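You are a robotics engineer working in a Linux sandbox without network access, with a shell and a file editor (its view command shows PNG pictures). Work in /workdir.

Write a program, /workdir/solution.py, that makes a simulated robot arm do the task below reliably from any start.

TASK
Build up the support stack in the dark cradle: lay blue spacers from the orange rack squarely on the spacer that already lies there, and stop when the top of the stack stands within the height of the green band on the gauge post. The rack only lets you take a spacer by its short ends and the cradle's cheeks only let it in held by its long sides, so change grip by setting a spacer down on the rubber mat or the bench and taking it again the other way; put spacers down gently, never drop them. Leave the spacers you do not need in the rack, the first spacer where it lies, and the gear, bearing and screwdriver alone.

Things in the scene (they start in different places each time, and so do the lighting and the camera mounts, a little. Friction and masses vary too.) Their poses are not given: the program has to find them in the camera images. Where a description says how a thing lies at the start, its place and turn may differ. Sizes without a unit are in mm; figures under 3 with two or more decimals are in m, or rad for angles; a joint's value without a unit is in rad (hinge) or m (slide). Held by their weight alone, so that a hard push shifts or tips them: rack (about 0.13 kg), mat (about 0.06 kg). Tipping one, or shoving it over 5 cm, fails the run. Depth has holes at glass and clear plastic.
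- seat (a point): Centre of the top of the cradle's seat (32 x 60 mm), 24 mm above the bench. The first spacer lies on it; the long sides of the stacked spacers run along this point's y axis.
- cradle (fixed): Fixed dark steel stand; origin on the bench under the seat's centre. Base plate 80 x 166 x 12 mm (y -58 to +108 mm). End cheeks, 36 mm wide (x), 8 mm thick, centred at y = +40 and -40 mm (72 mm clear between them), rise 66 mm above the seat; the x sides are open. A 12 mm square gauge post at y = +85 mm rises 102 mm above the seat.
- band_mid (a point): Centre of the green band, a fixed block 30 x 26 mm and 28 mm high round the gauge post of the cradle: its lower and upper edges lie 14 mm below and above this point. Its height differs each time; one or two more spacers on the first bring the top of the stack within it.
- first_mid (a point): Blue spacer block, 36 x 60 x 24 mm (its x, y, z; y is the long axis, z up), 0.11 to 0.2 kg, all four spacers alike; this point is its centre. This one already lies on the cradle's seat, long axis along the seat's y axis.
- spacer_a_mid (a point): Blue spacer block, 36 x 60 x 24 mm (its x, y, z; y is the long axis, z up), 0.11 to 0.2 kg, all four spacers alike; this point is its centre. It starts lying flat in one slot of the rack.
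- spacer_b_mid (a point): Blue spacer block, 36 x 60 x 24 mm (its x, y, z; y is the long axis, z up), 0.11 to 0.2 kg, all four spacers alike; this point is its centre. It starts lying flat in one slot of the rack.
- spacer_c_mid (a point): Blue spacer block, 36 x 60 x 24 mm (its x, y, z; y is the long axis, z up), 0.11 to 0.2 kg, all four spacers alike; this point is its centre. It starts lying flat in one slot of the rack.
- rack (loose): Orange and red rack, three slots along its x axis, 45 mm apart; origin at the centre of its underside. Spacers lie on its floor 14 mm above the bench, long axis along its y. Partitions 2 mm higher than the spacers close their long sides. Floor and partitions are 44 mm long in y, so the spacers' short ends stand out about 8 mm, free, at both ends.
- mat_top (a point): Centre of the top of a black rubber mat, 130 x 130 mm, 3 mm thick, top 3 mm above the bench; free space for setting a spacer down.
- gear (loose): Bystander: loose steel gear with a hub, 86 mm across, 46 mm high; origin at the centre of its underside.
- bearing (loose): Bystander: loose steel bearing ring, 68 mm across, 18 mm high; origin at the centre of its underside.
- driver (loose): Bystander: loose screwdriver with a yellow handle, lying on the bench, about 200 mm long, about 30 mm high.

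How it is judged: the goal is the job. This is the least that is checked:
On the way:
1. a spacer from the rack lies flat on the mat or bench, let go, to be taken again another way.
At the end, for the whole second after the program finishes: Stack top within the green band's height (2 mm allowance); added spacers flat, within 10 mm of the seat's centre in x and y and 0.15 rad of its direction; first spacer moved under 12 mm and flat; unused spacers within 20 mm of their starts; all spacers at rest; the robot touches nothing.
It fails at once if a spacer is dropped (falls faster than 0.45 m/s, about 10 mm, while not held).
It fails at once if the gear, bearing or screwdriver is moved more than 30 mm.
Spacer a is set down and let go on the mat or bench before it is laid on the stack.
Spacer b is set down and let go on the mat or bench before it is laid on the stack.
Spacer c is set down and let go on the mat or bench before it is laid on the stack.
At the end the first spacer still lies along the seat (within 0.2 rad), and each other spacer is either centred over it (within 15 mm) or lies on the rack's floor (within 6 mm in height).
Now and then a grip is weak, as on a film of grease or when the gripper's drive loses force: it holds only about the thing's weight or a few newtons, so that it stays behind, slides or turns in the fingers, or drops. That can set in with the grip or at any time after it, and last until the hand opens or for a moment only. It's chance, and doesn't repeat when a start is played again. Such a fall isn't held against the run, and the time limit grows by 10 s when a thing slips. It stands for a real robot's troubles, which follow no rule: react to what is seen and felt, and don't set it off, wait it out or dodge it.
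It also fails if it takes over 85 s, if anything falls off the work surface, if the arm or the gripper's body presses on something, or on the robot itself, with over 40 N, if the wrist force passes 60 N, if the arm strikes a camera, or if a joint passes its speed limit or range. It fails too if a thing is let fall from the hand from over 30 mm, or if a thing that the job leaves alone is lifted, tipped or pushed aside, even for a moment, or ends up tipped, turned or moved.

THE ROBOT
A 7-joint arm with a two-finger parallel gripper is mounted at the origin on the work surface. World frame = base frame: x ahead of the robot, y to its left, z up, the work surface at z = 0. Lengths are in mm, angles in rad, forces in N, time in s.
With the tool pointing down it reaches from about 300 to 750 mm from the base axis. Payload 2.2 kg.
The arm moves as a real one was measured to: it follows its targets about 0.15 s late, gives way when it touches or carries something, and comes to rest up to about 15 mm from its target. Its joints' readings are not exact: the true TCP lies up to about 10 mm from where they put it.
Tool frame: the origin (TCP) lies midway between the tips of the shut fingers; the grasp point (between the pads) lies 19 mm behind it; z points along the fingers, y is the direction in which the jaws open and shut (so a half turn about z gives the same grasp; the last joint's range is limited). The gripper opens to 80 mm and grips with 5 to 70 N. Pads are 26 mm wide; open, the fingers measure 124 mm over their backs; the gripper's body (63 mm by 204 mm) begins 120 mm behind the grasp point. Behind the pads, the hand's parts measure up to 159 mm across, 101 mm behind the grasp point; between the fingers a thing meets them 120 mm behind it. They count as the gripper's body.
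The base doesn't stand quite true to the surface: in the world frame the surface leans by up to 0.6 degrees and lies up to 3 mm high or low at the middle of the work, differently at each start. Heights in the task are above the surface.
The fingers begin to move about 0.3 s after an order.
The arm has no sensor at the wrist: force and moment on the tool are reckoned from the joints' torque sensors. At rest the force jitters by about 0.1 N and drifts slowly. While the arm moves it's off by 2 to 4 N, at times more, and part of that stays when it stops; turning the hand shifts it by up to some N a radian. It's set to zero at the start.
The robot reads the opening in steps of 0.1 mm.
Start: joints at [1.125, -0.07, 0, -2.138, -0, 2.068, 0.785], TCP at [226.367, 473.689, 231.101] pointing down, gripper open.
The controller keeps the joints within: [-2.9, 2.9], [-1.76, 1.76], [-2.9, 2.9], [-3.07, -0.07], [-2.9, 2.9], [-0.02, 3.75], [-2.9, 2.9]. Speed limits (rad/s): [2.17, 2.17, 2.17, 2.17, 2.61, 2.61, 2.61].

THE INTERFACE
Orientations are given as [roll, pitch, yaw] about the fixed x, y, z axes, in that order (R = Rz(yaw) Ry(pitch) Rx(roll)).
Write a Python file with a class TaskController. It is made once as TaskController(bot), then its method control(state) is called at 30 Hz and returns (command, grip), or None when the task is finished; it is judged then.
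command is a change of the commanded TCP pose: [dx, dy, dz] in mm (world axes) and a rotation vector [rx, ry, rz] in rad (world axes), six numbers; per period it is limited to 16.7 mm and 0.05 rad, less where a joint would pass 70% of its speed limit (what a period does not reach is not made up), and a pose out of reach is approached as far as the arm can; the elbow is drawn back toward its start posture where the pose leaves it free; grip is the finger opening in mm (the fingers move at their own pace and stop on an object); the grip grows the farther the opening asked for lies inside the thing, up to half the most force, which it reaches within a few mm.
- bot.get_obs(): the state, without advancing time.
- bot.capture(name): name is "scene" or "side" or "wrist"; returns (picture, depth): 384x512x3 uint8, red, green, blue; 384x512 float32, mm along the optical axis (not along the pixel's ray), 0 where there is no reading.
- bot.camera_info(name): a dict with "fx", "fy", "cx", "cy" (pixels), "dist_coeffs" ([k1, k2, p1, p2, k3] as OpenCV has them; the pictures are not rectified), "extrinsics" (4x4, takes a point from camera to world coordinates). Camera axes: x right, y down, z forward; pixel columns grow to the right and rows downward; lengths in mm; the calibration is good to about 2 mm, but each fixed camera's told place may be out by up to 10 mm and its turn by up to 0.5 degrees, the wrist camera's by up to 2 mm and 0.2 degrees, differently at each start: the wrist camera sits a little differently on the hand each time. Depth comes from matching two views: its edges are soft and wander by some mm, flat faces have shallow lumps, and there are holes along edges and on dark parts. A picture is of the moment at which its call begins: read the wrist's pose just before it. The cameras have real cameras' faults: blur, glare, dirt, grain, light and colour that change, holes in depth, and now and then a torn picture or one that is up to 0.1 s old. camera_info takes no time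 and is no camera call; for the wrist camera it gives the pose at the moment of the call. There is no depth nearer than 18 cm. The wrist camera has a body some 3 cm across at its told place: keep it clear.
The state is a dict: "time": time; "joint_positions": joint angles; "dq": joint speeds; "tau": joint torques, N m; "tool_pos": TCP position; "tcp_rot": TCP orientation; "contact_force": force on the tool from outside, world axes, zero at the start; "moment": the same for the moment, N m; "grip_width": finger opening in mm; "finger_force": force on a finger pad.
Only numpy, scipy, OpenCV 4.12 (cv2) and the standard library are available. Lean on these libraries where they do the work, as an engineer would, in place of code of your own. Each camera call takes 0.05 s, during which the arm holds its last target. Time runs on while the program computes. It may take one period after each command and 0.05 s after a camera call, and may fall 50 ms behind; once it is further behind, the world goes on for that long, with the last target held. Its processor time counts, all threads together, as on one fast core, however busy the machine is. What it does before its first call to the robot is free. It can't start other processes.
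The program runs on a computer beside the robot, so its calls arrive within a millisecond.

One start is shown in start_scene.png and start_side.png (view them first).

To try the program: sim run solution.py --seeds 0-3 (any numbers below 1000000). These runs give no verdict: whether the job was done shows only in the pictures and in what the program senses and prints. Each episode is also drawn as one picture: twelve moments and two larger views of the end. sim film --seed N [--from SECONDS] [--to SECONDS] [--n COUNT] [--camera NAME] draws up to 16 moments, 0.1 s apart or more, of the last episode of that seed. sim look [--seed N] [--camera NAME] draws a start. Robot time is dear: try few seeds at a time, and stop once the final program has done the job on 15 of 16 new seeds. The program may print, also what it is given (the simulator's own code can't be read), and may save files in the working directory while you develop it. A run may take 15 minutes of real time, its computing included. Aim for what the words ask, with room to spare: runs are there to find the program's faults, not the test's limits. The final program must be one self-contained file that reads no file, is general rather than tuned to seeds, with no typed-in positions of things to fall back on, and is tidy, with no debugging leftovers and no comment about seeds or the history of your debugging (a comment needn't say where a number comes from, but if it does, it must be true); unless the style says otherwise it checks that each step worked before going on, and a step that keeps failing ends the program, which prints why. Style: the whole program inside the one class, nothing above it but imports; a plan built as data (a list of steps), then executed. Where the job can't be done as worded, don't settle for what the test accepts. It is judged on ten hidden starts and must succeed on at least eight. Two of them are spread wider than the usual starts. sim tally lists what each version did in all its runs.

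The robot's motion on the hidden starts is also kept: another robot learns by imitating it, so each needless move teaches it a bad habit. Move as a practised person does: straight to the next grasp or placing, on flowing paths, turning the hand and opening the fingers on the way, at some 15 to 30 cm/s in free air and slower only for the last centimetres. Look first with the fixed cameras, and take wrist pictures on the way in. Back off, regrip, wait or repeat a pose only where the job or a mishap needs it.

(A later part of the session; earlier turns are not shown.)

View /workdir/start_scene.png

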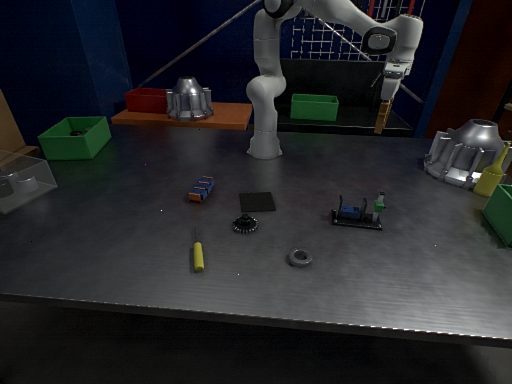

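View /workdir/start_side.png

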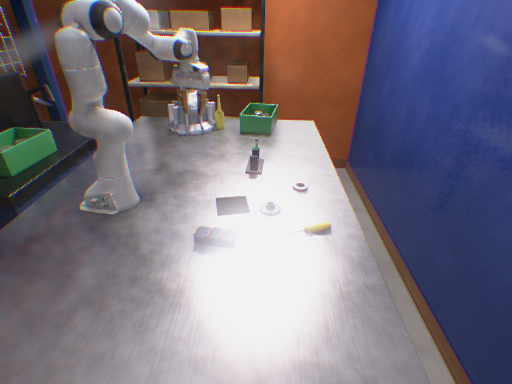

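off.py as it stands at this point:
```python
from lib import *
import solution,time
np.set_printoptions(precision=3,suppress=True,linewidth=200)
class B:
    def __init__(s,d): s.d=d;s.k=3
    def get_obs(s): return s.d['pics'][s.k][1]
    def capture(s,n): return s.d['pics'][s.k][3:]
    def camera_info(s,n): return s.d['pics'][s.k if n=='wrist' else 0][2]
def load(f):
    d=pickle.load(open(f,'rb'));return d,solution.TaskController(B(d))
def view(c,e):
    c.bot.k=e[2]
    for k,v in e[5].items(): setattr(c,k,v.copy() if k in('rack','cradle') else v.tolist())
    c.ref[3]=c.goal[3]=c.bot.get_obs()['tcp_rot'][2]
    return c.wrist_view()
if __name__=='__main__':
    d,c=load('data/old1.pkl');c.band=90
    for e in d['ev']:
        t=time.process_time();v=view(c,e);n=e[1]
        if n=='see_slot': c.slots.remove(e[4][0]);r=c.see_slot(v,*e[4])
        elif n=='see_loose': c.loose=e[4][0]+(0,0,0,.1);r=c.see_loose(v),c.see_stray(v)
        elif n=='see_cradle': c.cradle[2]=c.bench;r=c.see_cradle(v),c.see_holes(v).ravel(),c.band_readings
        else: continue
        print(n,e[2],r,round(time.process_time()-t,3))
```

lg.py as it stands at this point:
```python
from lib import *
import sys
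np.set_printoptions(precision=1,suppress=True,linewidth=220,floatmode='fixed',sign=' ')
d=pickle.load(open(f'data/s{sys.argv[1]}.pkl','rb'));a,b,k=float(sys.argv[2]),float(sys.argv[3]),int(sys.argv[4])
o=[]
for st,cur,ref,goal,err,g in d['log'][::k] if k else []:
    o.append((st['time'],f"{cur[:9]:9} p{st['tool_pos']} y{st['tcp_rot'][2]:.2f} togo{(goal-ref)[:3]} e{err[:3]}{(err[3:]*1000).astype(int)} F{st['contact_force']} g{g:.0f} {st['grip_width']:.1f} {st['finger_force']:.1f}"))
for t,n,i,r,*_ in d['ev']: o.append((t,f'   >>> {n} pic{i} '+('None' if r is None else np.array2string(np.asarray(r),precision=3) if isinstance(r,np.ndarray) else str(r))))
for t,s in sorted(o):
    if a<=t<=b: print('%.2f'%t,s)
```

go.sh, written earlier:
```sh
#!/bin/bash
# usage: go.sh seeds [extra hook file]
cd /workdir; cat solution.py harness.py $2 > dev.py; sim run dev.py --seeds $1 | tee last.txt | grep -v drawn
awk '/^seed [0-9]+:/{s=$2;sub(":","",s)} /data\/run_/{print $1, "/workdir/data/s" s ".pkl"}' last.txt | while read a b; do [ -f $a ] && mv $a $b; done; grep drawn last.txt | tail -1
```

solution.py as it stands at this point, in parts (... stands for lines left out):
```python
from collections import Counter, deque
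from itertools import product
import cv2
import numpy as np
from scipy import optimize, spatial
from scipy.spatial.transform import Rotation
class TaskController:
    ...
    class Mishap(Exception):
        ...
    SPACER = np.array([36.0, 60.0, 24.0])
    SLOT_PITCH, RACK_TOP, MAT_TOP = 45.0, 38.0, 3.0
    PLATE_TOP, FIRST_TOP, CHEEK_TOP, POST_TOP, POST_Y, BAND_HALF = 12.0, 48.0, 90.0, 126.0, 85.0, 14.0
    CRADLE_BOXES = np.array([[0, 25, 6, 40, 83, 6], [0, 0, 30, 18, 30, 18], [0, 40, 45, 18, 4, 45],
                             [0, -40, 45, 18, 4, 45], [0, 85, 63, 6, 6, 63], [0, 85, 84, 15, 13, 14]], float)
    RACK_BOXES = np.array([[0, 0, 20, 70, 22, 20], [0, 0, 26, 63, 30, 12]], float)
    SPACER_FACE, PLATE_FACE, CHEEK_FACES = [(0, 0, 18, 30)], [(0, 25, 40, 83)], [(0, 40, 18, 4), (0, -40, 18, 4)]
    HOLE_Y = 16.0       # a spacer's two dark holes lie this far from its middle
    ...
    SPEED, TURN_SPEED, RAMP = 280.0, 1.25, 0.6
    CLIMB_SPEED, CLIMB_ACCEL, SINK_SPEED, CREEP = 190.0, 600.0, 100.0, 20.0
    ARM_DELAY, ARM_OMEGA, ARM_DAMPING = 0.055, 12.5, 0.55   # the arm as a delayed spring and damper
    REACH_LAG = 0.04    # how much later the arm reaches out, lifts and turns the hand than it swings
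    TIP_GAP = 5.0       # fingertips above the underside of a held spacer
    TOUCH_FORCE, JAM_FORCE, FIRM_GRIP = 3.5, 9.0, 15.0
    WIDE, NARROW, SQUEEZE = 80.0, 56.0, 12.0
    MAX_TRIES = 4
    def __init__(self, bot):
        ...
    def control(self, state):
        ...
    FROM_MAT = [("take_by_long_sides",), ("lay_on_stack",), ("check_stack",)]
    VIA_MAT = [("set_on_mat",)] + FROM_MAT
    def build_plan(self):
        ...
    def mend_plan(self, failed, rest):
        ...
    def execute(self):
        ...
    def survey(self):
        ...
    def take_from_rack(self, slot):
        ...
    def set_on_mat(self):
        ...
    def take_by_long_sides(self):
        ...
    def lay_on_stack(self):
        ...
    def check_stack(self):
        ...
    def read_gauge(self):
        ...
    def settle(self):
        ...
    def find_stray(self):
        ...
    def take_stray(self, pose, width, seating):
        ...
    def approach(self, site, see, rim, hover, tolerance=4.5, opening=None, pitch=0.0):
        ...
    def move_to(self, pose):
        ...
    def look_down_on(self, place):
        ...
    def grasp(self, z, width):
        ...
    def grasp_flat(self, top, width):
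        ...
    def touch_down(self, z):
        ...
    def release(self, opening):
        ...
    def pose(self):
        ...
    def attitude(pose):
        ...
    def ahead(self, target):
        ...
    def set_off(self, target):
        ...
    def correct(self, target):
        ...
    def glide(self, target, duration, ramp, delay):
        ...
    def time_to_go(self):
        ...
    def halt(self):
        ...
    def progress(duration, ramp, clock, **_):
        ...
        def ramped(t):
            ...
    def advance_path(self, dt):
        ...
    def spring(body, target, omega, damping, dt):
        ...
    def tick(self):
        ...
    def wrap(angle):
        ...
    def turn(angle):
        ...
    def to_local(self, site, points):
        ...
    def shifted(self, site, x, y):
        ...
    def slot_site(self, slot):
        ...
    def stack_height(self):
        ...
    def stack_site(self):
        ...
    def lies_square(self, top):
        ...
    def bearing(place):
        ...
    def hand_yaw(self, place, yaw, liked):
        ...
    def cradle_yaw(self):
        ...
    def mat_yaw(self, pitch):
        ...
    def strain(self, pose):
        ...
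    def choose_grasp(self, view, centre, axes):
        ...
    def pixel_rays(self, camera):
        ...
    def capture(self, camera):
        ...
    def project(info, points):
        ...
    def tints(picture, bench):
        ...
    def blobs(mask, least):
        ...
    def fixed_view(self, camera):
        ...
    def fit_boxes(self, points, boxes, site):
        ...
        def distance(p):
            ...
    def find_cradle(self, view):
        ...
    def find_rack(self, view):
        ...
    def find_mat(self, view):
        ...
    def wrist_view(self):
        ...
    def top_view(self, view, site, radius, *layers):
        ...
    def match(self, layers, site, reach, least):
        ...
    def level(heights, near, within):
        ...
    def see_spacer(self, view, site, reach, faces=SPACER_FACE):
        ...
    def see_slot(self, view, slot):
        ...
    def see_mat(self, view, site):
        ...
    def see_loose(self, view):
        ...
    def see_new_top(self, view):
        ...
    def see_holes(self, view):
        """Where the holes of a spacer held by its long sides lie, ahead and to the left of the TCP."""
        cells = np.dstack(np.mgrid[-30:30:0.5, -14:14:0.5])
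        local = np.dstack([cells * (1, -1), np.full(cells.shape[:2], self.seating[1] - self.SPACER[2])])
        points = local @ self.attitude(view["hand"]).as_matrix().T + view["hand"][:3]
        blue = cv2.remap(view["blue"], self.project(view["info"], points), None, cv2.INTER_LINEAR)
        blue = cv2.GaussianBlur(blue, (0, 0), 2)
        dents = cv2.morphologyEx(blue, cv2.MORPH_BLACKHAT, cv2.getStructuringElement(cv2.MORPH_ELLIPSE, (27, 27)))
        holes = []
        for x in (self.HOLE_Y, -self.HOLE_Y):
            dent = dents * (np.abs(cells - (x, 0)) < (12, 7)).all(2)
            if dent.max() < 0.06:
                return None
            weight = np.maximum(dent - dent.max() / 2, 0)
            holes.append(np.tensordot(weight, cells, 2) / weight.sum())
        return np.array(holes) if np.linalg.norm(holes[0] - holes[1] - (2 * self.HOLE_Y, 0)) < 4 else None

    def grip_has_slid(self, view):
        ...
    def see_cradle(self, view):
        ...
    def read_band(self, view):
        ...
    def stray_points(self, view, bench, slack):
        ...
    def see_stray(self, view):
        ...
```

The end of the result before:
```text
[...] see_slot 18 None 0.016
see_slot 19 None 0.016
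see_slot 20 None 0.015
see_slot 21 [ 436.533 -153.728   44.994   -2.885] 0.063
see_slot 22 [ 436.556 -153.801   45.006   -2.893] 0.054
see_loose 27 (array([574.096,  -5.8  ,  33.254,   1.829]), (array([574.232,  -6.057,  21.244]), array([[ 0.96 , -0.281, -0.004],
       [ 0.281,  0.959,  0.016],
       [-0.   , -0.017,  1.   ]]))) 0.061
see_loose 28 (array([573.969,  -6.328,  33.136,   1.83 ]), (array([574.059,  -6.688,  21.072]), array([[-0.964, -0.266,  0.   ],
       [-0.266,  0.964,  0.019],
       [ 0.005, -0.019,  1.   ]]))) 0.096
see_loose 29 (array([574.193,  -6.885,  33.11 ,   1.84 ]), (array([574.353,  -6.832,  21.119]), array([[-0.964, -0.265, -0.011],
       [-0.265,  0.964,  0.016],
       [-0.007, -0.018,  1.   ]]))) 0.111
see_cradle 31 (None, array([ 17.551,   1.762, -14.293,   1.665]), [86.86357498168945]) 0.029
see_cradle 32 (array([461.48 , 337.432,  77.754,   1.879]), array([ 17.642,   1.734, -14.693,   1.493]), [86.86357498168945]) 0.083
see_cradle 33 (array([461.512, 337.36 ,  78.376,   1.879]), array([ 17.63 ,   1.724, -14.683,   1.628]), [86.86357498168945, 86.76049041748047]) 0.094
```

```bash
cd /workdir; cat > ed.py <<'EOF'
s=open('/workdir/solution.py').read()
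def between(a,b,new):
    global s
    i=s.index(a); j=s.index(b,i) if b else len(s)
    s=s[:i]+new+s[j:]; open('/workdir/solution.py','w').write(s)
def rep(a,b):
    global s
    assert s.count(a)==1,(a,s.count(a)); s=s.replace(a,b); open('/workdir/solution.py','w').write(s)
EOF
python3 - <<'EOF'
from ed import *
between('        dents = cv2.morph','        return np.array(holes)','''        ring = cv2.circle(np.zeros((29, 29), np.uint8), (14, 14), 14, 1)
        dents = cv2.erode(blue, ring, borderValue=0) - blue
        holes = []
        for x in (self.HOLE_Y, -self.HOLE_Y):
            dent = dents * (np.abs(cells - (x, 0)) < (10, 7)).all(2)
            if dent.max() < 0.05:
                return None
            weight = np.maximum(dent - dent.max() / 2, 0)
            holes.append(np.tensordot(weight, cells, 2) / weight.sum())
''')
rep('np.mgrid[-30:30:0.5, -14:14:0.5]','np.mgrid[-34:34:0.5, -15:15:0.5]')
EOF
OMP_NUM_THREADS=1 OPENBLAS_NUM_THREADS=1 python3 off.py | grep -E "cradle|slot"; ./go.sh 1,4;  python3 lg.py 1 2.2 16 3
```

```text
see_slot 3 [ 487.424 -136.287   46.52    -2.855] 0.021
see_slot 4 [ 487.62  -137.031   46.258   -2.857] 0.019
see_slot 5 [ 487.567 -138.602   45.858   -2.86 ] 0.016
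see_cradle 14 (None, array([ 18.156,   1.747, -13.594,   1.719]), []) 0.005
see_cradle 15 (array([461.151, 337.403,  53.808,   1.883]), array([ 18.04 ,   1.668, -13.705,   1.733]), []) 0.018
see_cradle 16 (array([460.88 , 338.292,  54.446,   1.883]), array([ 18.055,   1.685, -13.723,   1.852]), [86.86357498168945]) 0.02
see_slot 18 None 0.003
see_slot 19 None 0.004
see_slot 20 None 0.003
see_slot 21 [ 436.533 -153.728   44.994   -2.885] 0.013
see_slot 22 [ 436.556 -153.801   45.006   -2.893] 0.013
see_cradle 31 (None, array([ 17.448,   1.737, -14.151,   1.643]), [86.86357498168945]) 0.005
see_cradle 32 (array([461.48 , 337.432,  77.754,   1.879]), array([ 17.483,   1.693, -14.125,   1.547]), [86.86357498168945]) 0.019
see_cradle 33 (array([461.512, 337.36 ,  78.376,   1.879]), array([ 17.483,   1.699, -14.205,   1.678]), [86.86357498168945, 86.76049041748047]) 0.02
seed 1: ran (29.48 s, 0.28 s of it while the program computed)
  peaks (forces smoothed over 0.04 s; joint_speed as a share of its limit): {'wrist_N': 7.4, 'joint_speed': 0.48}
  printed:
    Done: 2 added, stack top at 96 mm, band from 73 to 101 mm.
    /workdir/data/run_199354.pkl band [86.98 86.99] t 28.1 td 0.0 | td 0.1 | top [ 2.1 -1.5] z0.1 a-0.002 | td -0.0 | td 0.6 | top [3.5 0. ] z0.4 a0.003
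seed 4: ran (29.82 s, 0.21 s of it while the program computed)
  peaks (forces smoothed over 0.04 s; joint_speed as a share of its limit): {'wrist_N': 9.21, 'joint_speed': 0.5}
  printed:
    Done: 2 added, stack top at 96 mm, band from 71 to 99 mm.
    /workdir/data/run_201467.pkl band [84.8  85.04 84.73] t 28.5 td -0.2 | td -1.2 | top [0.7 1.5] z-0.9 a0.064 | td -0.3 | td -0.5 | top [0.9 1.5] z-0.2 a0.071
2 run
seed 4 drawn, picture: /workdir/pics/film_14_4.png
2.25 take_from p[ 392.3   87.2  142.1] y0.61 togo[  73.9 -168.8   -3.1] e[ 13.8 -24.8  -9.7][-30  22  -6] F[-0.4  2.0  0.5] g80 80.0 0.0
2.35 take_from p[ 402.5   62.0  133.8] y0.57 togo[  62.6 -143.2   -3.1] e[ 14.9 -25.3  -7.8][-31  23  -5] F[-0.9  1.2 -1.0] g80 80.0 0.0
2.45 take_from p[ 414.4   35.5  127.0] y0.54 togo[  51.4 -117.5   -3.1] e[ 14.2 -24.4  -7.3][-33  20   1] F[-1.7  1.1 -0.7] g80 80.0 0.0
2.55 take_from p[ 427.6    7.8  121.4] y0.51 togo[ 40.2 -91.9  -3.1] e[ 12.2 -22.4  -8.2][-37  14  10] F[-1.4  0.9  0.2] g80 80.0 0.0
2.65 take_from p[440.1 -18.4 115.7] y0.48 togo[ 29.0 -66.3  -3.1] e[ 10.9 -21.9  -8.8][-37   9  13] F[-1.7  0.6  0.6] g80 80.0 0.0
2.73    >>> see_slot pic3 [ 487.434 -137.684   46.036   -2.851]
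2.80 take_from p[456.9 -55.5 105.4] y0.42 togo[  9.1 -33.5  -1.4] e[ 10.4 -22.2  -5.8][-37   3   9] F[-1.2 -0.5 -0.5] g80 80.0 0.0
2.90 take_from p[466.3 -75.8  99.7] y0.39 togo[  2.1 -11.2  -0.4] e[  7.1 -21.4  -3.1][-33  -2   8] F[-3.7  2.4 -1.1] g80 80.0 0.0
2.95    >>> see_slot pic4 [ 487.811 -138.902   45.623   -2.852]
3.05 take_from p[ 481.6 -109.6   95.4] y0.35 togo[ 0.5 -3.0 -0.6] e[  2.5 -13.9  -3.7][-28  -1   9] F[-0.5  0.2  0.9] g80 80.0 0.0
3.17    >>> see_slot pic5 [ 487.618 -139.869   44.856   -2.840]
3.20 take_from p[ 484.5 -130.5   86.9] y0.31 togo[ -0.0  -0.1 -23.7] e[ 2.4 -4.9 -0.6][-10 -10   4] F[-1.7 -0.7  0.3] g80 80.0 0.0
3.30 take_from p[ 484.7 -136.3   82.7] y0.30 togo[  0.0   0.0 -15.4] e[ 2.7 -2.0 -3.0][ -1 -14   1] F[-2.3 -0.5  0.5] g80 80.0 0.0
3.40 grasp     p[ 485.7 -136.5   77.5] y0.30 togo[  0.0   0.0 -32.7] e[ 1.9 -2.9 -7.5][  0 -11  -3] F[-3.1  0.0  1.7] g80 80.0 0.0
3.50 grasp     p[ 486.9 -136.4   69.0] y0.30 togo[  0.0   0.0 -22.7] e[ 0.7 -3.3 -9.0][ 1 -9 -6] F[-1.3  1.0 -0.3] g80 80.0 0.0
3.60 grasp     p[ 487.7 -137.7   58.7] y0.30 togo[  0.0   0.0 -12.7] e[-0.1 -2.1 -8.8][ 1 -9 -4] F[-1.0  0.7 -0.1] g80 80.0 0.0
3.70 grasp     p[ 488.2 -139.3   48.0] y0.30 togo[ 0.0  0.0 -4.0] e[-0.6 -0.5 -7.9][  1 -10  -3] F[-2.1  0.3 -1.0] g80 80.0 0.0
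3.80 grasp     p[ 488.4 -140.3   37.4] y0.30 togo[ 0.0  0.0 -0.2] e[-0.8  0.4 -5.2][ 0 -9 -2] F[-2.3  1.7 -1.2] g80 80.0 0.0
3.90 grasp     p[ 488.6 -140.9   29.1] y0.30 togo[ 0.0  0.0 -0.0] e[-1.0  1.0 -1.0][ 0 -8 -1] F[-2.8  0.6  0.2] g48 80.0 0.0
4.00 grasp     p[ 489.3 -141.1   25.7] y0.30 togo[ 0.0  0.0 -0.0] e[-1.7  1.2  0.9][ 0 -6  0] F[-2.6  0.6  0.1] g48 80.0 0.0
4.10 grasp     p[ 490.4 -140.9   25.4] y0.30 togo[ 0.0  0.0 -0.0] e[-2.7  1.1  0.7][ 0 -2  0] F[-2.7  1.1 -0.1] g48 80.0 0.0
4.20 grasp     p[ 490.8 -140.7   25.1] y0.30 togo[ 0.0  0.0 -0.0] e[-3.2  0.9  0.9][ 1  0 -1] F[-2.6  0.5 -0.0] g48 78.9 0.0
4.30 grasp     p[ 490.8 -140.3   24.5] y0.30 togo[ 0.0  0.0 -0.0] e[-3.2  0.5  1.3][ 2  0 -3] F[-2.9  0.7  0.0] g48 70.8 0.0
4.40 grasp     p[ 490.6 -139.8   23.9] y0.30 togo[ 0.0  0.0 -0.0] e[-3.0 -0.1  2.0][ 2  2 -5] F[-3.3  0.6 -0.4] g48 61.0 0.0
4.50 set_on_ma p[ 490.7 -139.4   23.8] y0.30 togo[  92.4  134.9   44.1] e[-3.1 -0.4  2.2][ 3  4 -6] F[-2.9 -0.3 -0.5] g48 57.8 35.0
4.60 set_on_ma p[ 490.5 -139.0   24.0] y0.30 togo[  92.4  134.9   36.7] e[-2.8 -0.8  4.6][ 2  5 -8] F[-3.1  0.1 -2.4] g48 57.8 35.0
4.70 set_on_ma p[ 490.4 -139.4   25.6] y0.31 togo[  92.4  134.9   23.5] e[-2.8 -0.5 10.2][-4  6 -5] F[-3.7  0.4 -3.6] g48 57.8 35.0
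4.80 set_on_ma p[ 493.6 -141.3   32.8] y0.32 togo[  91.9  134.1   10.6] e[-5.9  1.6 14.4][-16  14   4] F[-2.5  1.0 -3.3] g48 57.8 35.0
4.90 set_on_ma p[ 496.6 -142.6   45.8] y0.32 togo[  89.1  130.1    2.3] e[-8.0  4.2 12.4][-20  23  12] F[-2.7 -0.5 -2.0] g48 57.8 35.0
5.00 set_on_ma p[ 496.8 -140.1   60.3] y0.32 togo[ 82.7 120.7  -0.4] e[-5.2  6.0  5.6][-18  26  10] F[-2.8 -1.8 -1.6] g48 57.8 35.0
5.10 set_on_ma p[ 496.6 -132.7   70.6] y0.32 togo[ 72.1 105.3  -0.6] e[ 1.2  7.8 -1.9][-13  26   4] F[-1.9 -0.6 -0.1] g48 57.8 35.0
5.20 set_on_ma p[ 498.5 -120.2   73.4] y0.32 togo[58.2 85.0 -0.1] e[ 9.3  9.9 -4.6][-10  24   0] F[-1.9 -0.7 -0.6] g48 57.8 35.0
5.28    >>> see_mat pic6 [580.000  -5.000   8.670   0.316]
5.35 set_on_ma p[508.7 -94.6  72.1] y0.31 togo[34.8 50.9 -0.5] e[19.5 14.0 -3.7][-6 22 -2] F[-2.3  0.3 -1.3] g48 57.8 35.0
5.45 set_on_ma p[521.2 -78.0  72.6] y0.31 togo[15.0 21.8 -1.3] e[19.6 18.6 -8.0][-2 19 -2] F[-4.7 -3.0 -1.6] g48 57.8 35.0
5.50    >>> see_mat pic7 [580.000  -5.000   9.155   0.316]
5.60 set_on_ma p[547.8 -45.9  70.7] y0.32 togo[ 6.3  9.1 -0.0] e[14.4 14.9 -9.0][-2 17 -2] F[-3.8  1.1 -0.7] g48 57.8 35.0
5.72    >>> see_mat pic8 [580.000  -5.000   9.377   0.316]
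5.75 set_on_ma p[565.2 -21.8  59.0] y0.32 togo[  0.6   0.8 -10.8] e[ 8.9  8.3 -0.4][ 0  3 -3] F[-1.3  0.6 -1.4] g48 57.8 35.0
5.85 touch_dow p[572.9 -13.6  53.4] y0.32 togo[  0.0   0.0 -42.8] e[ 4.9  5.4  0.2][ 0 -3 -2] F[-2.2 -0.2 -1.7] g48 57.8 35.0
5.95 touch_dow p[576.7 -10.7  48.3] y0.31 togo[  0.0   0.0 -32.8] e[ 2.5  4.6 -2.7][ 2 -7 -2] F[-2.6  1.0 -0.9] g48 57.8 35.0
6.05 touch_dow p[575.3  -9.8  41.1] y0.31 togo[  0.0   0.0 -23.7] e[ 4.5  4.4 -4.7][  3 -18  -4] F[-1.6 -0.3 -0.8] g48 57.8 35.0
6.15 touch_dow p[572.2  -8.4  33.4] y0.31 togo[  0.0   0.0 -17.6] e[ 7.8  3.3 -5.4][  3 -30  -8] F[-2.8  0.2 -1.7] g48 57.8 35.0
6.25 touch_dow p[571.6  -6.5  26.8] y0.31 togo[  0.0   0.0 -14.8] e[ 8.4  1.5 -4.9][  2 -34  -9] F[-3.4  0.6 -1.5] g48 57.8 35.0
6.35 touch_dow p[574.0  -5.3  22.0] y0.31 togo[  0.0   0.0 -12.8] e[ 6.0  0.3 -3.8][  1 -28  -6] F[-3.9  0.2 -2.2] g48 57.8 35.0
6.45 touch_dow p[576.8  -5.1  19.1] y0.31 togo[  0.0   0.0 -10.8] e[ 3.2  0.1 -3.4][  1 -20  -2] F[-3.1  0.7 -1.3] g48 57.8 35.0
6.55 touch_dow p[578.7  -5.2  17.0] y0.31 togo[ 0.0  0.0 -8.8] e[ 1.3  0.2 -3.5][  1 -14   0] F[-1.8  0.8 -1.4] g48 57.8 35.0
6.65 touch_dow p[580.0  -5.4  14.8] y0.31 togo[ 0.0  0.0 -6.8] e[ 0.0  0.4 -3.3][  1 -10   0] F[-1.5  1.0 -1.0] g48 57.8 35.0
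6.75 touch_dow p[580.6  -5.5  12.4] y0.31 togo[ 0.0  0.0 -4.8] e[-0.6  0.5 -3.0][ 2 -8  0] F[-5.2 -0.2  8.3] g48 57.8 35.0
6.85 release   p[580.7  -5.5  12.4] y0.31 togo[ 0.0  0.0  0.0] e[-0.7  0.5 -2.7][ 2 -7  0] F[-4.1  0.4  4.6] g80 57.8 35.0
6.95 release   p[580.8  -5.5  12.4] y0.31 togo[ 0.0  0.0  0.0] e[-0.8  0.5 -2.3][ 2 -7  0] F[-3.5  0.6  3.7] g80 57.8 35.0
7.05 release   p[580.7  -5.5  12.4] y0.31 togo[ 0.0  0.0  0.0] e[-0.7  0.5 -2.1][ 1 -7 -1] F[-3.5  0.3  4.4] g80 57.8 35.0
7.15 take_by_l p[581.1  -5.5  12.4] y0.31 togo[  0.0   0.0  34.5] e[-1.1  0.5 -2.0][ 1 -6  0] F[-1.7  0.5  0.3] g80 61.4 0.0
7.25 take_by_l p[582.4  -5.3  12.7] y0.32 togo[  0.0   0.0  29.2] e[-2.4  0.3 -0.9][ 0 -2  0] F[-2.4  0.2  0.2] g80 70.3 0.0
7.35 take_by_l p[583.1  -5.1  12.9] y0.32 togo[  0.0   0.0  17.9] e[-3.1  0.1  4.4][ 0  0  0] F[-2.5 -0.1  0.2] g80 78.4 0.0
7.45 take_by_l p[584.5  -5.1  15.6] y0.32 togo[ 0.0  0.0  7.0] e[-4.5  0.1 11.3][ 8  4  2] F[-3.6  0.5 -1.6] g80 79.8 0.0
7.55 take_by_l p[589.4  -5.2  24.8] y0.32 togo[ 0.0  0.0  1.0] e[-9.4  0.2 11.3][ 31  18   9] F[-2.9 -0.1 -1.0] g80 80.0 0.0
7.65 take_by_l p[592.9  -4.8  36.4] y0.34 togo[ 0.0  0.0  0.0] e[-12.9  -0.2   5.5][ 70  28  14] F[-0.8 -0.8  0.1] g80 80.0 0.0
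7.75 take_by_l p[590.6  -4.2  43.6] y0.39 togo[ 0.0  0.0  0.0] e[-10.6  -0.8   0.5][ 103   24   13] F[-0.3 -0.4  1.7] g80 80.0 0.0
7.85 take_by_l p[585.7  -4.5  44.9] y0.48 togo[ 0.0  0.0  0.0] e[-5.7 -0.5  0.1][ 124   15    9] F[-1.2  0.4  0.5] g80 80.0 0.0
7.95 take_by_l p[582.4  -5.0  43.6] y0.58 togo[ 0.0  0.0  0.0] e[-2.4  0.0  1.7][ 134    8    6] F[ 0.2 -1.2  0.6] g80 80.0 0.0
8.05 take_by_l p[581.2  -5.1  43.0] y0.70 togo[ 0.0  0.0  0.0] e[-1.2  0.1  2.3][ 137    5    5] F[-0.8 -0.1  0.7] g80 80.0 0.0
8.15 take_by_l p[580.7  -4.7  43.1] y0.83 togo[ 0.0  0.0  0.0] e[-0.7 -0.3  2.2][ 135    3    5] F[ 0.4  1.1  0.8] g80 80.0 0.0
8.25 take_by_l p[580.3  -4.2  43.7] y0.96 togo[ 0.0  0.0  0.0] e[-0.3 -0.8  1.6][ 130    1    4] F[-0.6  1.3 -0.1] g80 80.0 0.0
8.35 take_by_l p[580.1  -4.0  44.5] y1.09 togo[ 0.0  0.0  0.0] e[-0.1 -1.0  0.9][ 125    0    4] F[-0.0 -0.4 -0.2] g80 80.0 0.0
8.45 take_by_l p[579.9  -4.2  45.1] y1.22 togo[-2.7 -1.2 -0.0] e[ 0.2 -0.6  0.1][119  -2   4] F[ 0.8  1.2 -1.1] g80 80.0 0.0
8.50    >>> see_loose pic9 [577.233  -6.245  33.180   1.887]
8.60 take_by_l p[579.7  -4.7  45.4] y1.39 togo[-2.4 -1.1 -0.0] e[ 0.2 -0.3 -0.1][134  -2   3] F[ 0.9  1.6  0.0] g80 80.0 0.0
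8.72    >>> see_loose pic10 [577.605  -7.418  33.184   1.886]
8.75 take_by_l p[579.6  -4.9  45.6] y1.57 togo[-1.0 -1.7  0.0] e[-0.3 -0.5 -0.4][129  -4   3] F[ 1.6  2.5 -0.2] g80 80.0 0.0
8.85 take_by_l p[579.3  -4.9  45.6] y1.67 togo[-0.4 -0.9  0.0] e[-0.6 -0.9 -0.4][112  -4   2] F[ 1.6  2.4  0.7] g80 80.0 0.0
8.93    >>> see_loose pic11 [577.392  -7.863  33.165   1.887]
9.00 grasp     p[578.1  -6.1  44.9] y1.80 togo[ -0.1  -0.1 -25.3] e[-0.2 -0.8 -1.6][51 -3  0] F[ 1.5  3.0 -0.6] g56 80.0 0.0
9.10 grasp     p[576.5  -7.5  43.8] y1.85 togo[  0.0   0.0 -16.4] e[ 1.1  0.0 -5.1][24 -3 -2] F[ 2.6  1.8  0.2] g56 80.0 0.0
9.20 grasp     p[572.1  -8.1  40.5] y1.88 togo[ 0.0  0.0 -6.7] e[ 5.3  0.4 -9.6][  2  -1 -10] F[ 2.6  2.3  1.8] g56 80.0 0.0
9.30 grasp     p[567.0  -7.9  34.1] y1.90 togo[ 0.0  0.0 -0.9] e[ 10.4   0.1 -11.4][-10   2 -22] F[ 1.3  4.0  0.4] g56 76.6 0.0
9.40 grasp     p[565.8  -7.2  25.8] y1.90 togo[ 0.0  0.0 -0.0] e[11.6 -0.6 -8.4][-15   6 -26] F[ 1.0  3.1 -0.3] g24 67.5 0.0
9.50 grasp     p[567.8  -6.6  18.7] y1.90 togo[ 0.0  0.0 -0.0] e[ 9.6 -1.3 -3.5][-16   6 -19] F[ 2.2  2.2 -0.0] g24 58.5 0.0
9.60 grasp     p[570.4  -7.2  15.5] y1.90 togo[ 0.0  0.0 -0.0] e[ 7.0 -0.6 -1.0][-14   5 -11] F[ 1.7  3.5  0.4] g24 56.3 0.0
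9.70 grasp     p[572.8  -8.4  15.4] y1.90 togo[ 0.0  0.0 -0.0] e[ 4.6  0.6 -1.1][-12   3  -5] F[ 1.9  3.5  0.9] g24 56.1 0.0
9.80 grasp     p[574.5  -9.2  16.2] y1.90 togo[ 0.0  0.0 -0.0] e[ 2.9  1.4 -2.0][-11   1  -2] F[ 0.4  2.9  1.1] g24 49.8 0.0
9.90 grasp     p[576.0  -9.2  16.6] y1.90 togo[ 0.0  0.0 -0.0] e[ 1.4  1.3 -2.4][-11   0   0] F[ 0.7  3.3 -0.1] g24 40.3 0.4
10.00 lay_on_st p[576.9  -8.8  16.4] y1.90 togo[-116.7  345.7  111.0] e[ 0.4  1.0 -1.8][-13  -3   0] F[-1.4  2.3  4.8] g24 33.8 35.0
10.05    >>> see_holes pic12 [[ 16.660   1.633]
 [-15.558   2.145]]
10.15 lay_on_st p[577.1  -8.8  16.4] y1.90 togo[-115.6  342.5  102.7] e[-0.0  1.9  1.4][-14  -4   0] F[-2.8  2.3  4.7] g24 33.8 35.0
10.25 lay_on_st p[578.0  -8.2  16.9] y1.90 togo[-112.6  333.7   88.4] e[-2.2  5.0  8.9][-15  -5   1] F[ 0.2  1.6 -2.7] g24 33.8 35.0
10.35 lay_on_st p[581.4  -4.7  20.4] y1.91 togo[-107.4  318.2   69.6] e[-8.5 10.2 18.9][-20  -7   8] F[ 1.1  0.8 -3.2] g24 33.8 35.0
10.45 lay_on_st p[ 585.4    4.6   31.6] y1.91 togo[-100.1  296.5   50.6] e[-17.5  15.8  24.7][-24 -10  20] F[ 2.8  1.7 -2.7] g24 33.8 35.0
10.55 lay_on_st p[ 584.1   21.4   51.8] y1.91 togo[-91.4 270.9  31.8] e[-23.1  19.3  22.9][-22 -10  21] F[ 2.4  0.8 -3.7] g24 33.8 35.0
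10.65 lay_on_st p[ 575.9   46.0   76.5] y1.91 togo[-82.5 244.4  16.5] e[-23.1  18.8  16.1][-18  -6  14] F[ 2.9  2.0 -1.9] g24 33.8 35.0
10.75 lay_on_st p[ 561.7   73.8   99.3] y1.91 togo[-73.5 217.8   6.1] e[-17.5  16.7   8.2][-14  -3   7] F[ 2.4  2.0 -1.0] g24 33.8 35.0
10.85 lay_on_st p[ 545.3   99.7  115.1] y1.90 togo[-64.6 191.3   0.7] e[-10.0  17.1   3.1][-11  -2   3] F[ 2.1  3.6 -0.5] g24 33.8 35.0
10.95 lay_on_st p[ 530.8  123.0  122.7] y1.90 togo[-55.6 164.8   0.0] e[-4.5 20.2  1.4][-7 -2  1] F[ 0.9  2.3 -1.3] g24 33.8 35.0
11.05 lay_on_st p[ 519.8  146.1  124.4] y1.90 togo[-46.7 138.2   0.0] e[-2.3 23.7  2.1][-4 -2  0] F[ 2.0  2.2 -1.3] g24 33.8 35.0
11.15 lay_on_st p[ 510.7  170.8  123.7] y1.90 togo[-37.7 111.7   0.0] e[-2.3 25.5  3.5][-1 -1 -1] F[ 2.4  0.6 -2.5] g24 33.8 35.0
11.25 lay_on_st p[ 501.3  197.0  124.0] y1.90 togo[-28.7  85.2   0.0] e[-1.8 25.8  3.5][ 0  0 -1] F[ 1.9  1.4 -2.8] g24 33.8 35.0
11.33    >>> see_cradle pic13 [ 463.344  336.555   53.671    1.875]
11.33    >>> see_holes pic13 [[ 16.522   1.777]
 [-15.599   2.002]]
11.40 lay_on_st p[ 487.3  237.1  126.8] y1.90 togo[-13.2  45.2  -0.0] e[-1.1 25.4  0.4][ 1  3  4] F[ 0.9  4.5 -1.0] g24 33.8 35.0
11.50 lay_on_st p[ 480.9  258.9  129.2] y1.89 togo[-4.8 17.9  0.1] e[-2.9 25.4 -2.9][  2   9  13] F[ 2.6 -0.0 -1.3] g24 33.8 35.0
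11.55    >>> see_cradle pic14 [ 462.891  338.002   54.298    1.875]
11.55    >>> see_holes pic14 [[ 16.596   1.644]
 [-15.513   1.850]]
11.65 lay_on_st p[ 470.7  298.3  130.1] y1.89 togo[-1.7  6.6  0.0] e[-1.4 17.2 -2.8][  0  16  13] F[ 1.8  1.8 -1.8] g24 33.8 35.0
11.77    >>> see_cradle pic15 [ 462.725  338.525   54.892    1.875]
11.77    >>> see_holes pic15 [[ 16.519   1.719]
 [-15.573   2.090]]
11.80 lay_on_st p[ 463.9  324.2  127.7] y1.88 togo[-0.1  0.4 -6.3] e[ 0.8  7.3 -1.2][  1  17   3] F[ 0.5  2.9 -2.4] g24 33.8 35.0
11.90 lay_on_st p[ 462.9  332.2  125.3] y1.87 togo[ 0.0  0.0 -3.5] e[ 0.5  3.8 -3.1][ 2 14 -1] F[ 1.9  1.9 -1.1] g24 33.8 35.0
12.00 lay_on_st p[ 462.3  334.5  119.7] y1.87 togo[ 0.0  0.0 -0.5] e[ 0.7  3.1 -3.3][ 4  9 -7] F[ 2.2  2.0 -1.2] g24 33.8 35.0
12.10 lay_on_st p[ 460.8  334.1  112.7] y1.87 togo[ 0.0  0.0  0.1] e[ 2.0  4.2  0.1][  5   3 -17] F[ 1.9  1.7 -1.7] g24 33.8 35.0
12.20 lay_on_st p[ 460.7  334.8  109.5] y1.87 togo[ 0.0  0.0 -0.1] e[ 2.0  3.7  2.1][  5   0 -20] F[ 2.1  2.2 -2.5] g24 33.8 35.0
12.30 touch_dow p[ 461.9  336.9  110.8] y1.87 togo[  0.0   0.0 -56.3] e[ 0.8  1.6 -0.1][  4   0 -16] F[ 1.9  2.4 -0.6] g24 33.8 35.0
12.40 touch_dow p[ 462.2  338.1  111.4] y1.87 togo[  0.0   0.0 -48.3] e[ 0.5  0.4 -4.1][  2  -2 -14] F[ 1.4  1.7 -1.2] g24 33.8 35.0
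12.50 touch_dow p[ 461.6  337.6  109.3] y1.87 togo[  0.0   0.0 -38.3] e[ 1.1  0.9 -9.1][  2  -5 -17] F[ 1.6  2.8  0.7] g24 33.8 35.0
12.60 touch_dow p[ 460.6  336.2  102.1] y1.87 togo[  0.0   0.0 -28.3] e[  2.1   2.4 -10.8][  1  -8 -22] F[ 1.2  3.3  0.6] g24 33.8 35.0
12.70 touch_dow p[ 460.8  335.9   90.8] y1.87 togo[  0.0   0.0 -20.4] e[ 2.0  2.7 -8.7][  1  -8 -21] F[ 1.1  3.2 -0.4] g24 33.8 35.0
12.80 touch_dow p[ 461.4  336.5   79.1] y1.87 togo[  0.0   0.0 -15.9] e[ 1.3  2.0 -4.5][  1  -6 -17] F[ 0.9  2.7 -2.3] g24 33.8 35.0
12.90 touch_dow p[ 462.3  337.7   70.8] y1.87 togo[  0.0   0.0 -13.8] e[ 0.5  0.8 -1.0][  0  -4 -12] F[ 2.5  3.0 -2.8] g24 33.8 35.0
13.00 touch_dow p[ 463.3  338.9   67.6] y1.87 togo[  0.0   0.0 -11.8] e[-0.6 -0.4 -0.9][ 0 -2 -7] F[ 2.2  1.8 -1.8] g24 33.8 35.0
13.10 touch_dow p[ 464.2  339.5   67.2] y1.88 togo[ 0.0  0.0 -9.8] e[-1.5 -0.9 -2.8][ 0 -2 -3] F[ 1.8  2.2 -1.0] g24 33.8 35.0
13.20 touch_dow p[ 464.3  339.2   66.1] y1.88 togo[ 0.0  0.0 -7.8] e[-1.6 -0.7 -3.8][ 0 -3  0] F[ 1.2  2.2 -0.7] g24 33.8 35.0
13.30 touch_dow p[ 463.6  338.1   63.9] y1.88 togo[ 0.0  0.0 -5.8] e[-0.8  0.4 -3.7][ 0 -4  0] F[ 1.9  3.1 -0.7] g24 33.8 35.0
13.40 release   p[ 463.5  337.5   62.2] y1.88 togo[ 0.0  0.0  0.0] e[-0.8  1.0 -3.4][ 0 -5  3] F[ 1.3  1.6  4.2] g56 33.8 35.0
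13.50 release   p[ 464.1  337.9   62.3] y1.88 togo[ 0.0  0.0  0.0] e[-1.4  0.7 -2.7][ 0 -5  5] F[ 1.7  2.6  3.5] g56 33.8 35.0
13.60 release   p[ 464.3  338.0   62.3] y1.88 togo[ 0.0  0.0  0.0] e[-1.6  0.5 -2.3][-1 -6  6] F[ 1.8  2.6  3.2] g56 33.8 35.0
13.70 release   p[ 464.5  338.0   62.3] y1.88 togo[ 0.0  0.0  0.0] e[-1.8  0.5 -2.1][-1 -7  7] F[ 1.5  2.6  3.9] g56 33.8 35.0
13.80 check_sta p[ 464.8  337.9   62.2] y1.88 togo[  0.0   0.0  95.1] e[-2.0  0.6 -1.8][-1 -8  8] F[ 2.2  3.0  0.1] g56 39.9 0.0
13.90 check_sta p[ 465.1  337.5   62.1] y1.88 togo[  0.0   0.0  87.8] e[-2.3  1.1  0.9][-1 -9  8] F[ 2.1  3.6  0.2] g56 49.4 0.0
14.00 check_sta p[ 465.5  337.4   62.7] y1.88 togo[  0.0   0.0  74.4] e[-2.7  1.1  7.5][ -1 -10  10] F[ 1.9  3.2 -0.8] g56 55.2 0.0
14.10 check_sta p[ 468.0  339.6   68.5] y1.87 togo[  0.0   0.0  56.0] e[-5.2 -1.1 14.3][ 1 -5 19] F[ 1.1  2.7 -2.0] g56 55.9 0.0
14.20 check_sta p[ 471.9  343.1   82.3] y1.87 togo[  0.0   0.0  37.0] e[-9.2 -4.6 17.1][  7   1  34] F[ 2.7  3.4 -1.6] g56 55.9 0.0
14.28    >>> see_new_top pic16 [ 463.178  337.677   78.975    0.302]
14.35 take_from p[ 471.3  343.0  113.0] y1.86 togo[ -17.7 -490.5   13.7] e[-8.6 -4.9 12.5][ 15   1  33] F[ 1.8  2.4  1.1] g80 55.9 0.0
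14.45 take_from p[ 467.6  340.3  130.8] y1.85 togo[ -17.4 -483.5    3.9] e[-5.0 -4.9  8.7][11 -1 25] F[ 0.8  3.5 -1.0] g80 55.9 0.0
14.55 take_from p[ 464.1  335.2  144.5] y1.84 togo[ -16.9 -469.5   -1.1] e[-1.8 -7.1  4.4][-2 -3 16] F[ 1.3  3.9 -0.0] g80 55.9 0.0
14.65 take_from p[ 463.3  326.6  151.7] y1.83 togo[ -16.2 -448.6   -1.3] e[ -1.4 -11.9   1.0][-27  -5   6] F[ 1.5  4.6  1.3] g80 59.3 0.0
14.75 take_from p[ 463.4  312.2  151.2] y1.80 togo[ -15.2 -422.6   -0.9] e[ -2.2 -17.2   0.7][-60  -5  -4] F[ 2.0  4.0  0.6] g80 68.4 0.0
14.85 take_from p[ 460.9  289.6  145.3] y1.75 togo[ -14.2 -394.7   -1.0] e[ -0.6 -19.0   3.6][-91  -9 -22] F[ 1.7  4.8 -0.4] g80 77.5 0.0
14.95 take_from p[ 457.7  261.9  141.1] y1.68 togo[ -13.2 -366.7   -1.0] e[  1.6 -18.0   4.2][-105  -16  -37] F[ 1.9  2.6 -0.8] g80 79.8 0.0
15.05 take_from p[ 455.8  234.3  140.5] y1.59 togo[ -12.2 -338.7   -1.1] e[  2.6 -18.0   0.8][-107  -19  -39] F[ 0.7  3.0 -0.5] g80 80.0 0.0
15.15 take_from p[ 454.5  208.4  140.4] y1.50 togo[ -11.2 -310.8   -1.1] e[  2.8 -20.0  -3.1][-103  -16  -29] F[ 0.7  1.7  0.2] g80 80.0 0.0
15.25 take_from p[ 452.4  183.0  138.0] y1.41 togo[ -10.2 -282.8   -1.1] e[  3.9 -22.5  -4.8][-96 -10 -18] F[ 1.6  2.3 -0.9] g80 80.0 0.0
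15.35 take_from p[ 450.4  156.8  133.7] y1.31 togo[  -9.2 -254.8   -1.1] e[  4.9 -24.3  -4.6][-88  -3 -11] F[ 1.4  1.2  0.6] g80 80.0 0.0
15.45 take_from p[ 449.5  130.1  128.9] y1.21 togo[  -8.2 -226.8   -1.1] e[  4.8 -25.5  -3.9][-81   2  -7] F[ 0.8  0.8  0.0] g80 80.0 0.0
15.55 take_from p[ 449.8  103.2  124.8] y1.12 togo[  -7.2 -198.8   -1.1] e[  3.5 -26.6  -3.8][-76   8  -5] F[-0.4  1.8 -0.6] g80 80.0 0.0
15.65 take_from p[ 450.3   75.4  120.9] y1.03 togo[  -6.2 -170.8   -1.1] e[  1.9 -26.8  -4.1][-73   8  -2] F[ 0.2  1.2 -0.6] g80 80.0 0.0
15.75 take_from p[ 450.4   47.2  117.1] y0.94 togo[  -5.1 -142.9   -1.1] e[  0.9 -26.6  -4.4][-73   7   0] F[-0.8  2.0  0.3] g80 80.0 0.0
15.85 take_from p[ 449.9   18.8  113.3] y0.85 togo[  -4.1 -114.9   -1.1] e[  0.4 -26.2  -4.7][-73   5   2] F[-1.0  1.0 -0.1] g80 80.0 0.0
15.95 take_from p[448.6  -9.4 110.4] y0.76 togo[ -3.1 -86.9  -1.1] e[  0.7 -25.9  -5.9][-74   5   4] F[-0.5  0.1 -0.1] g80 80.0 0.0
```

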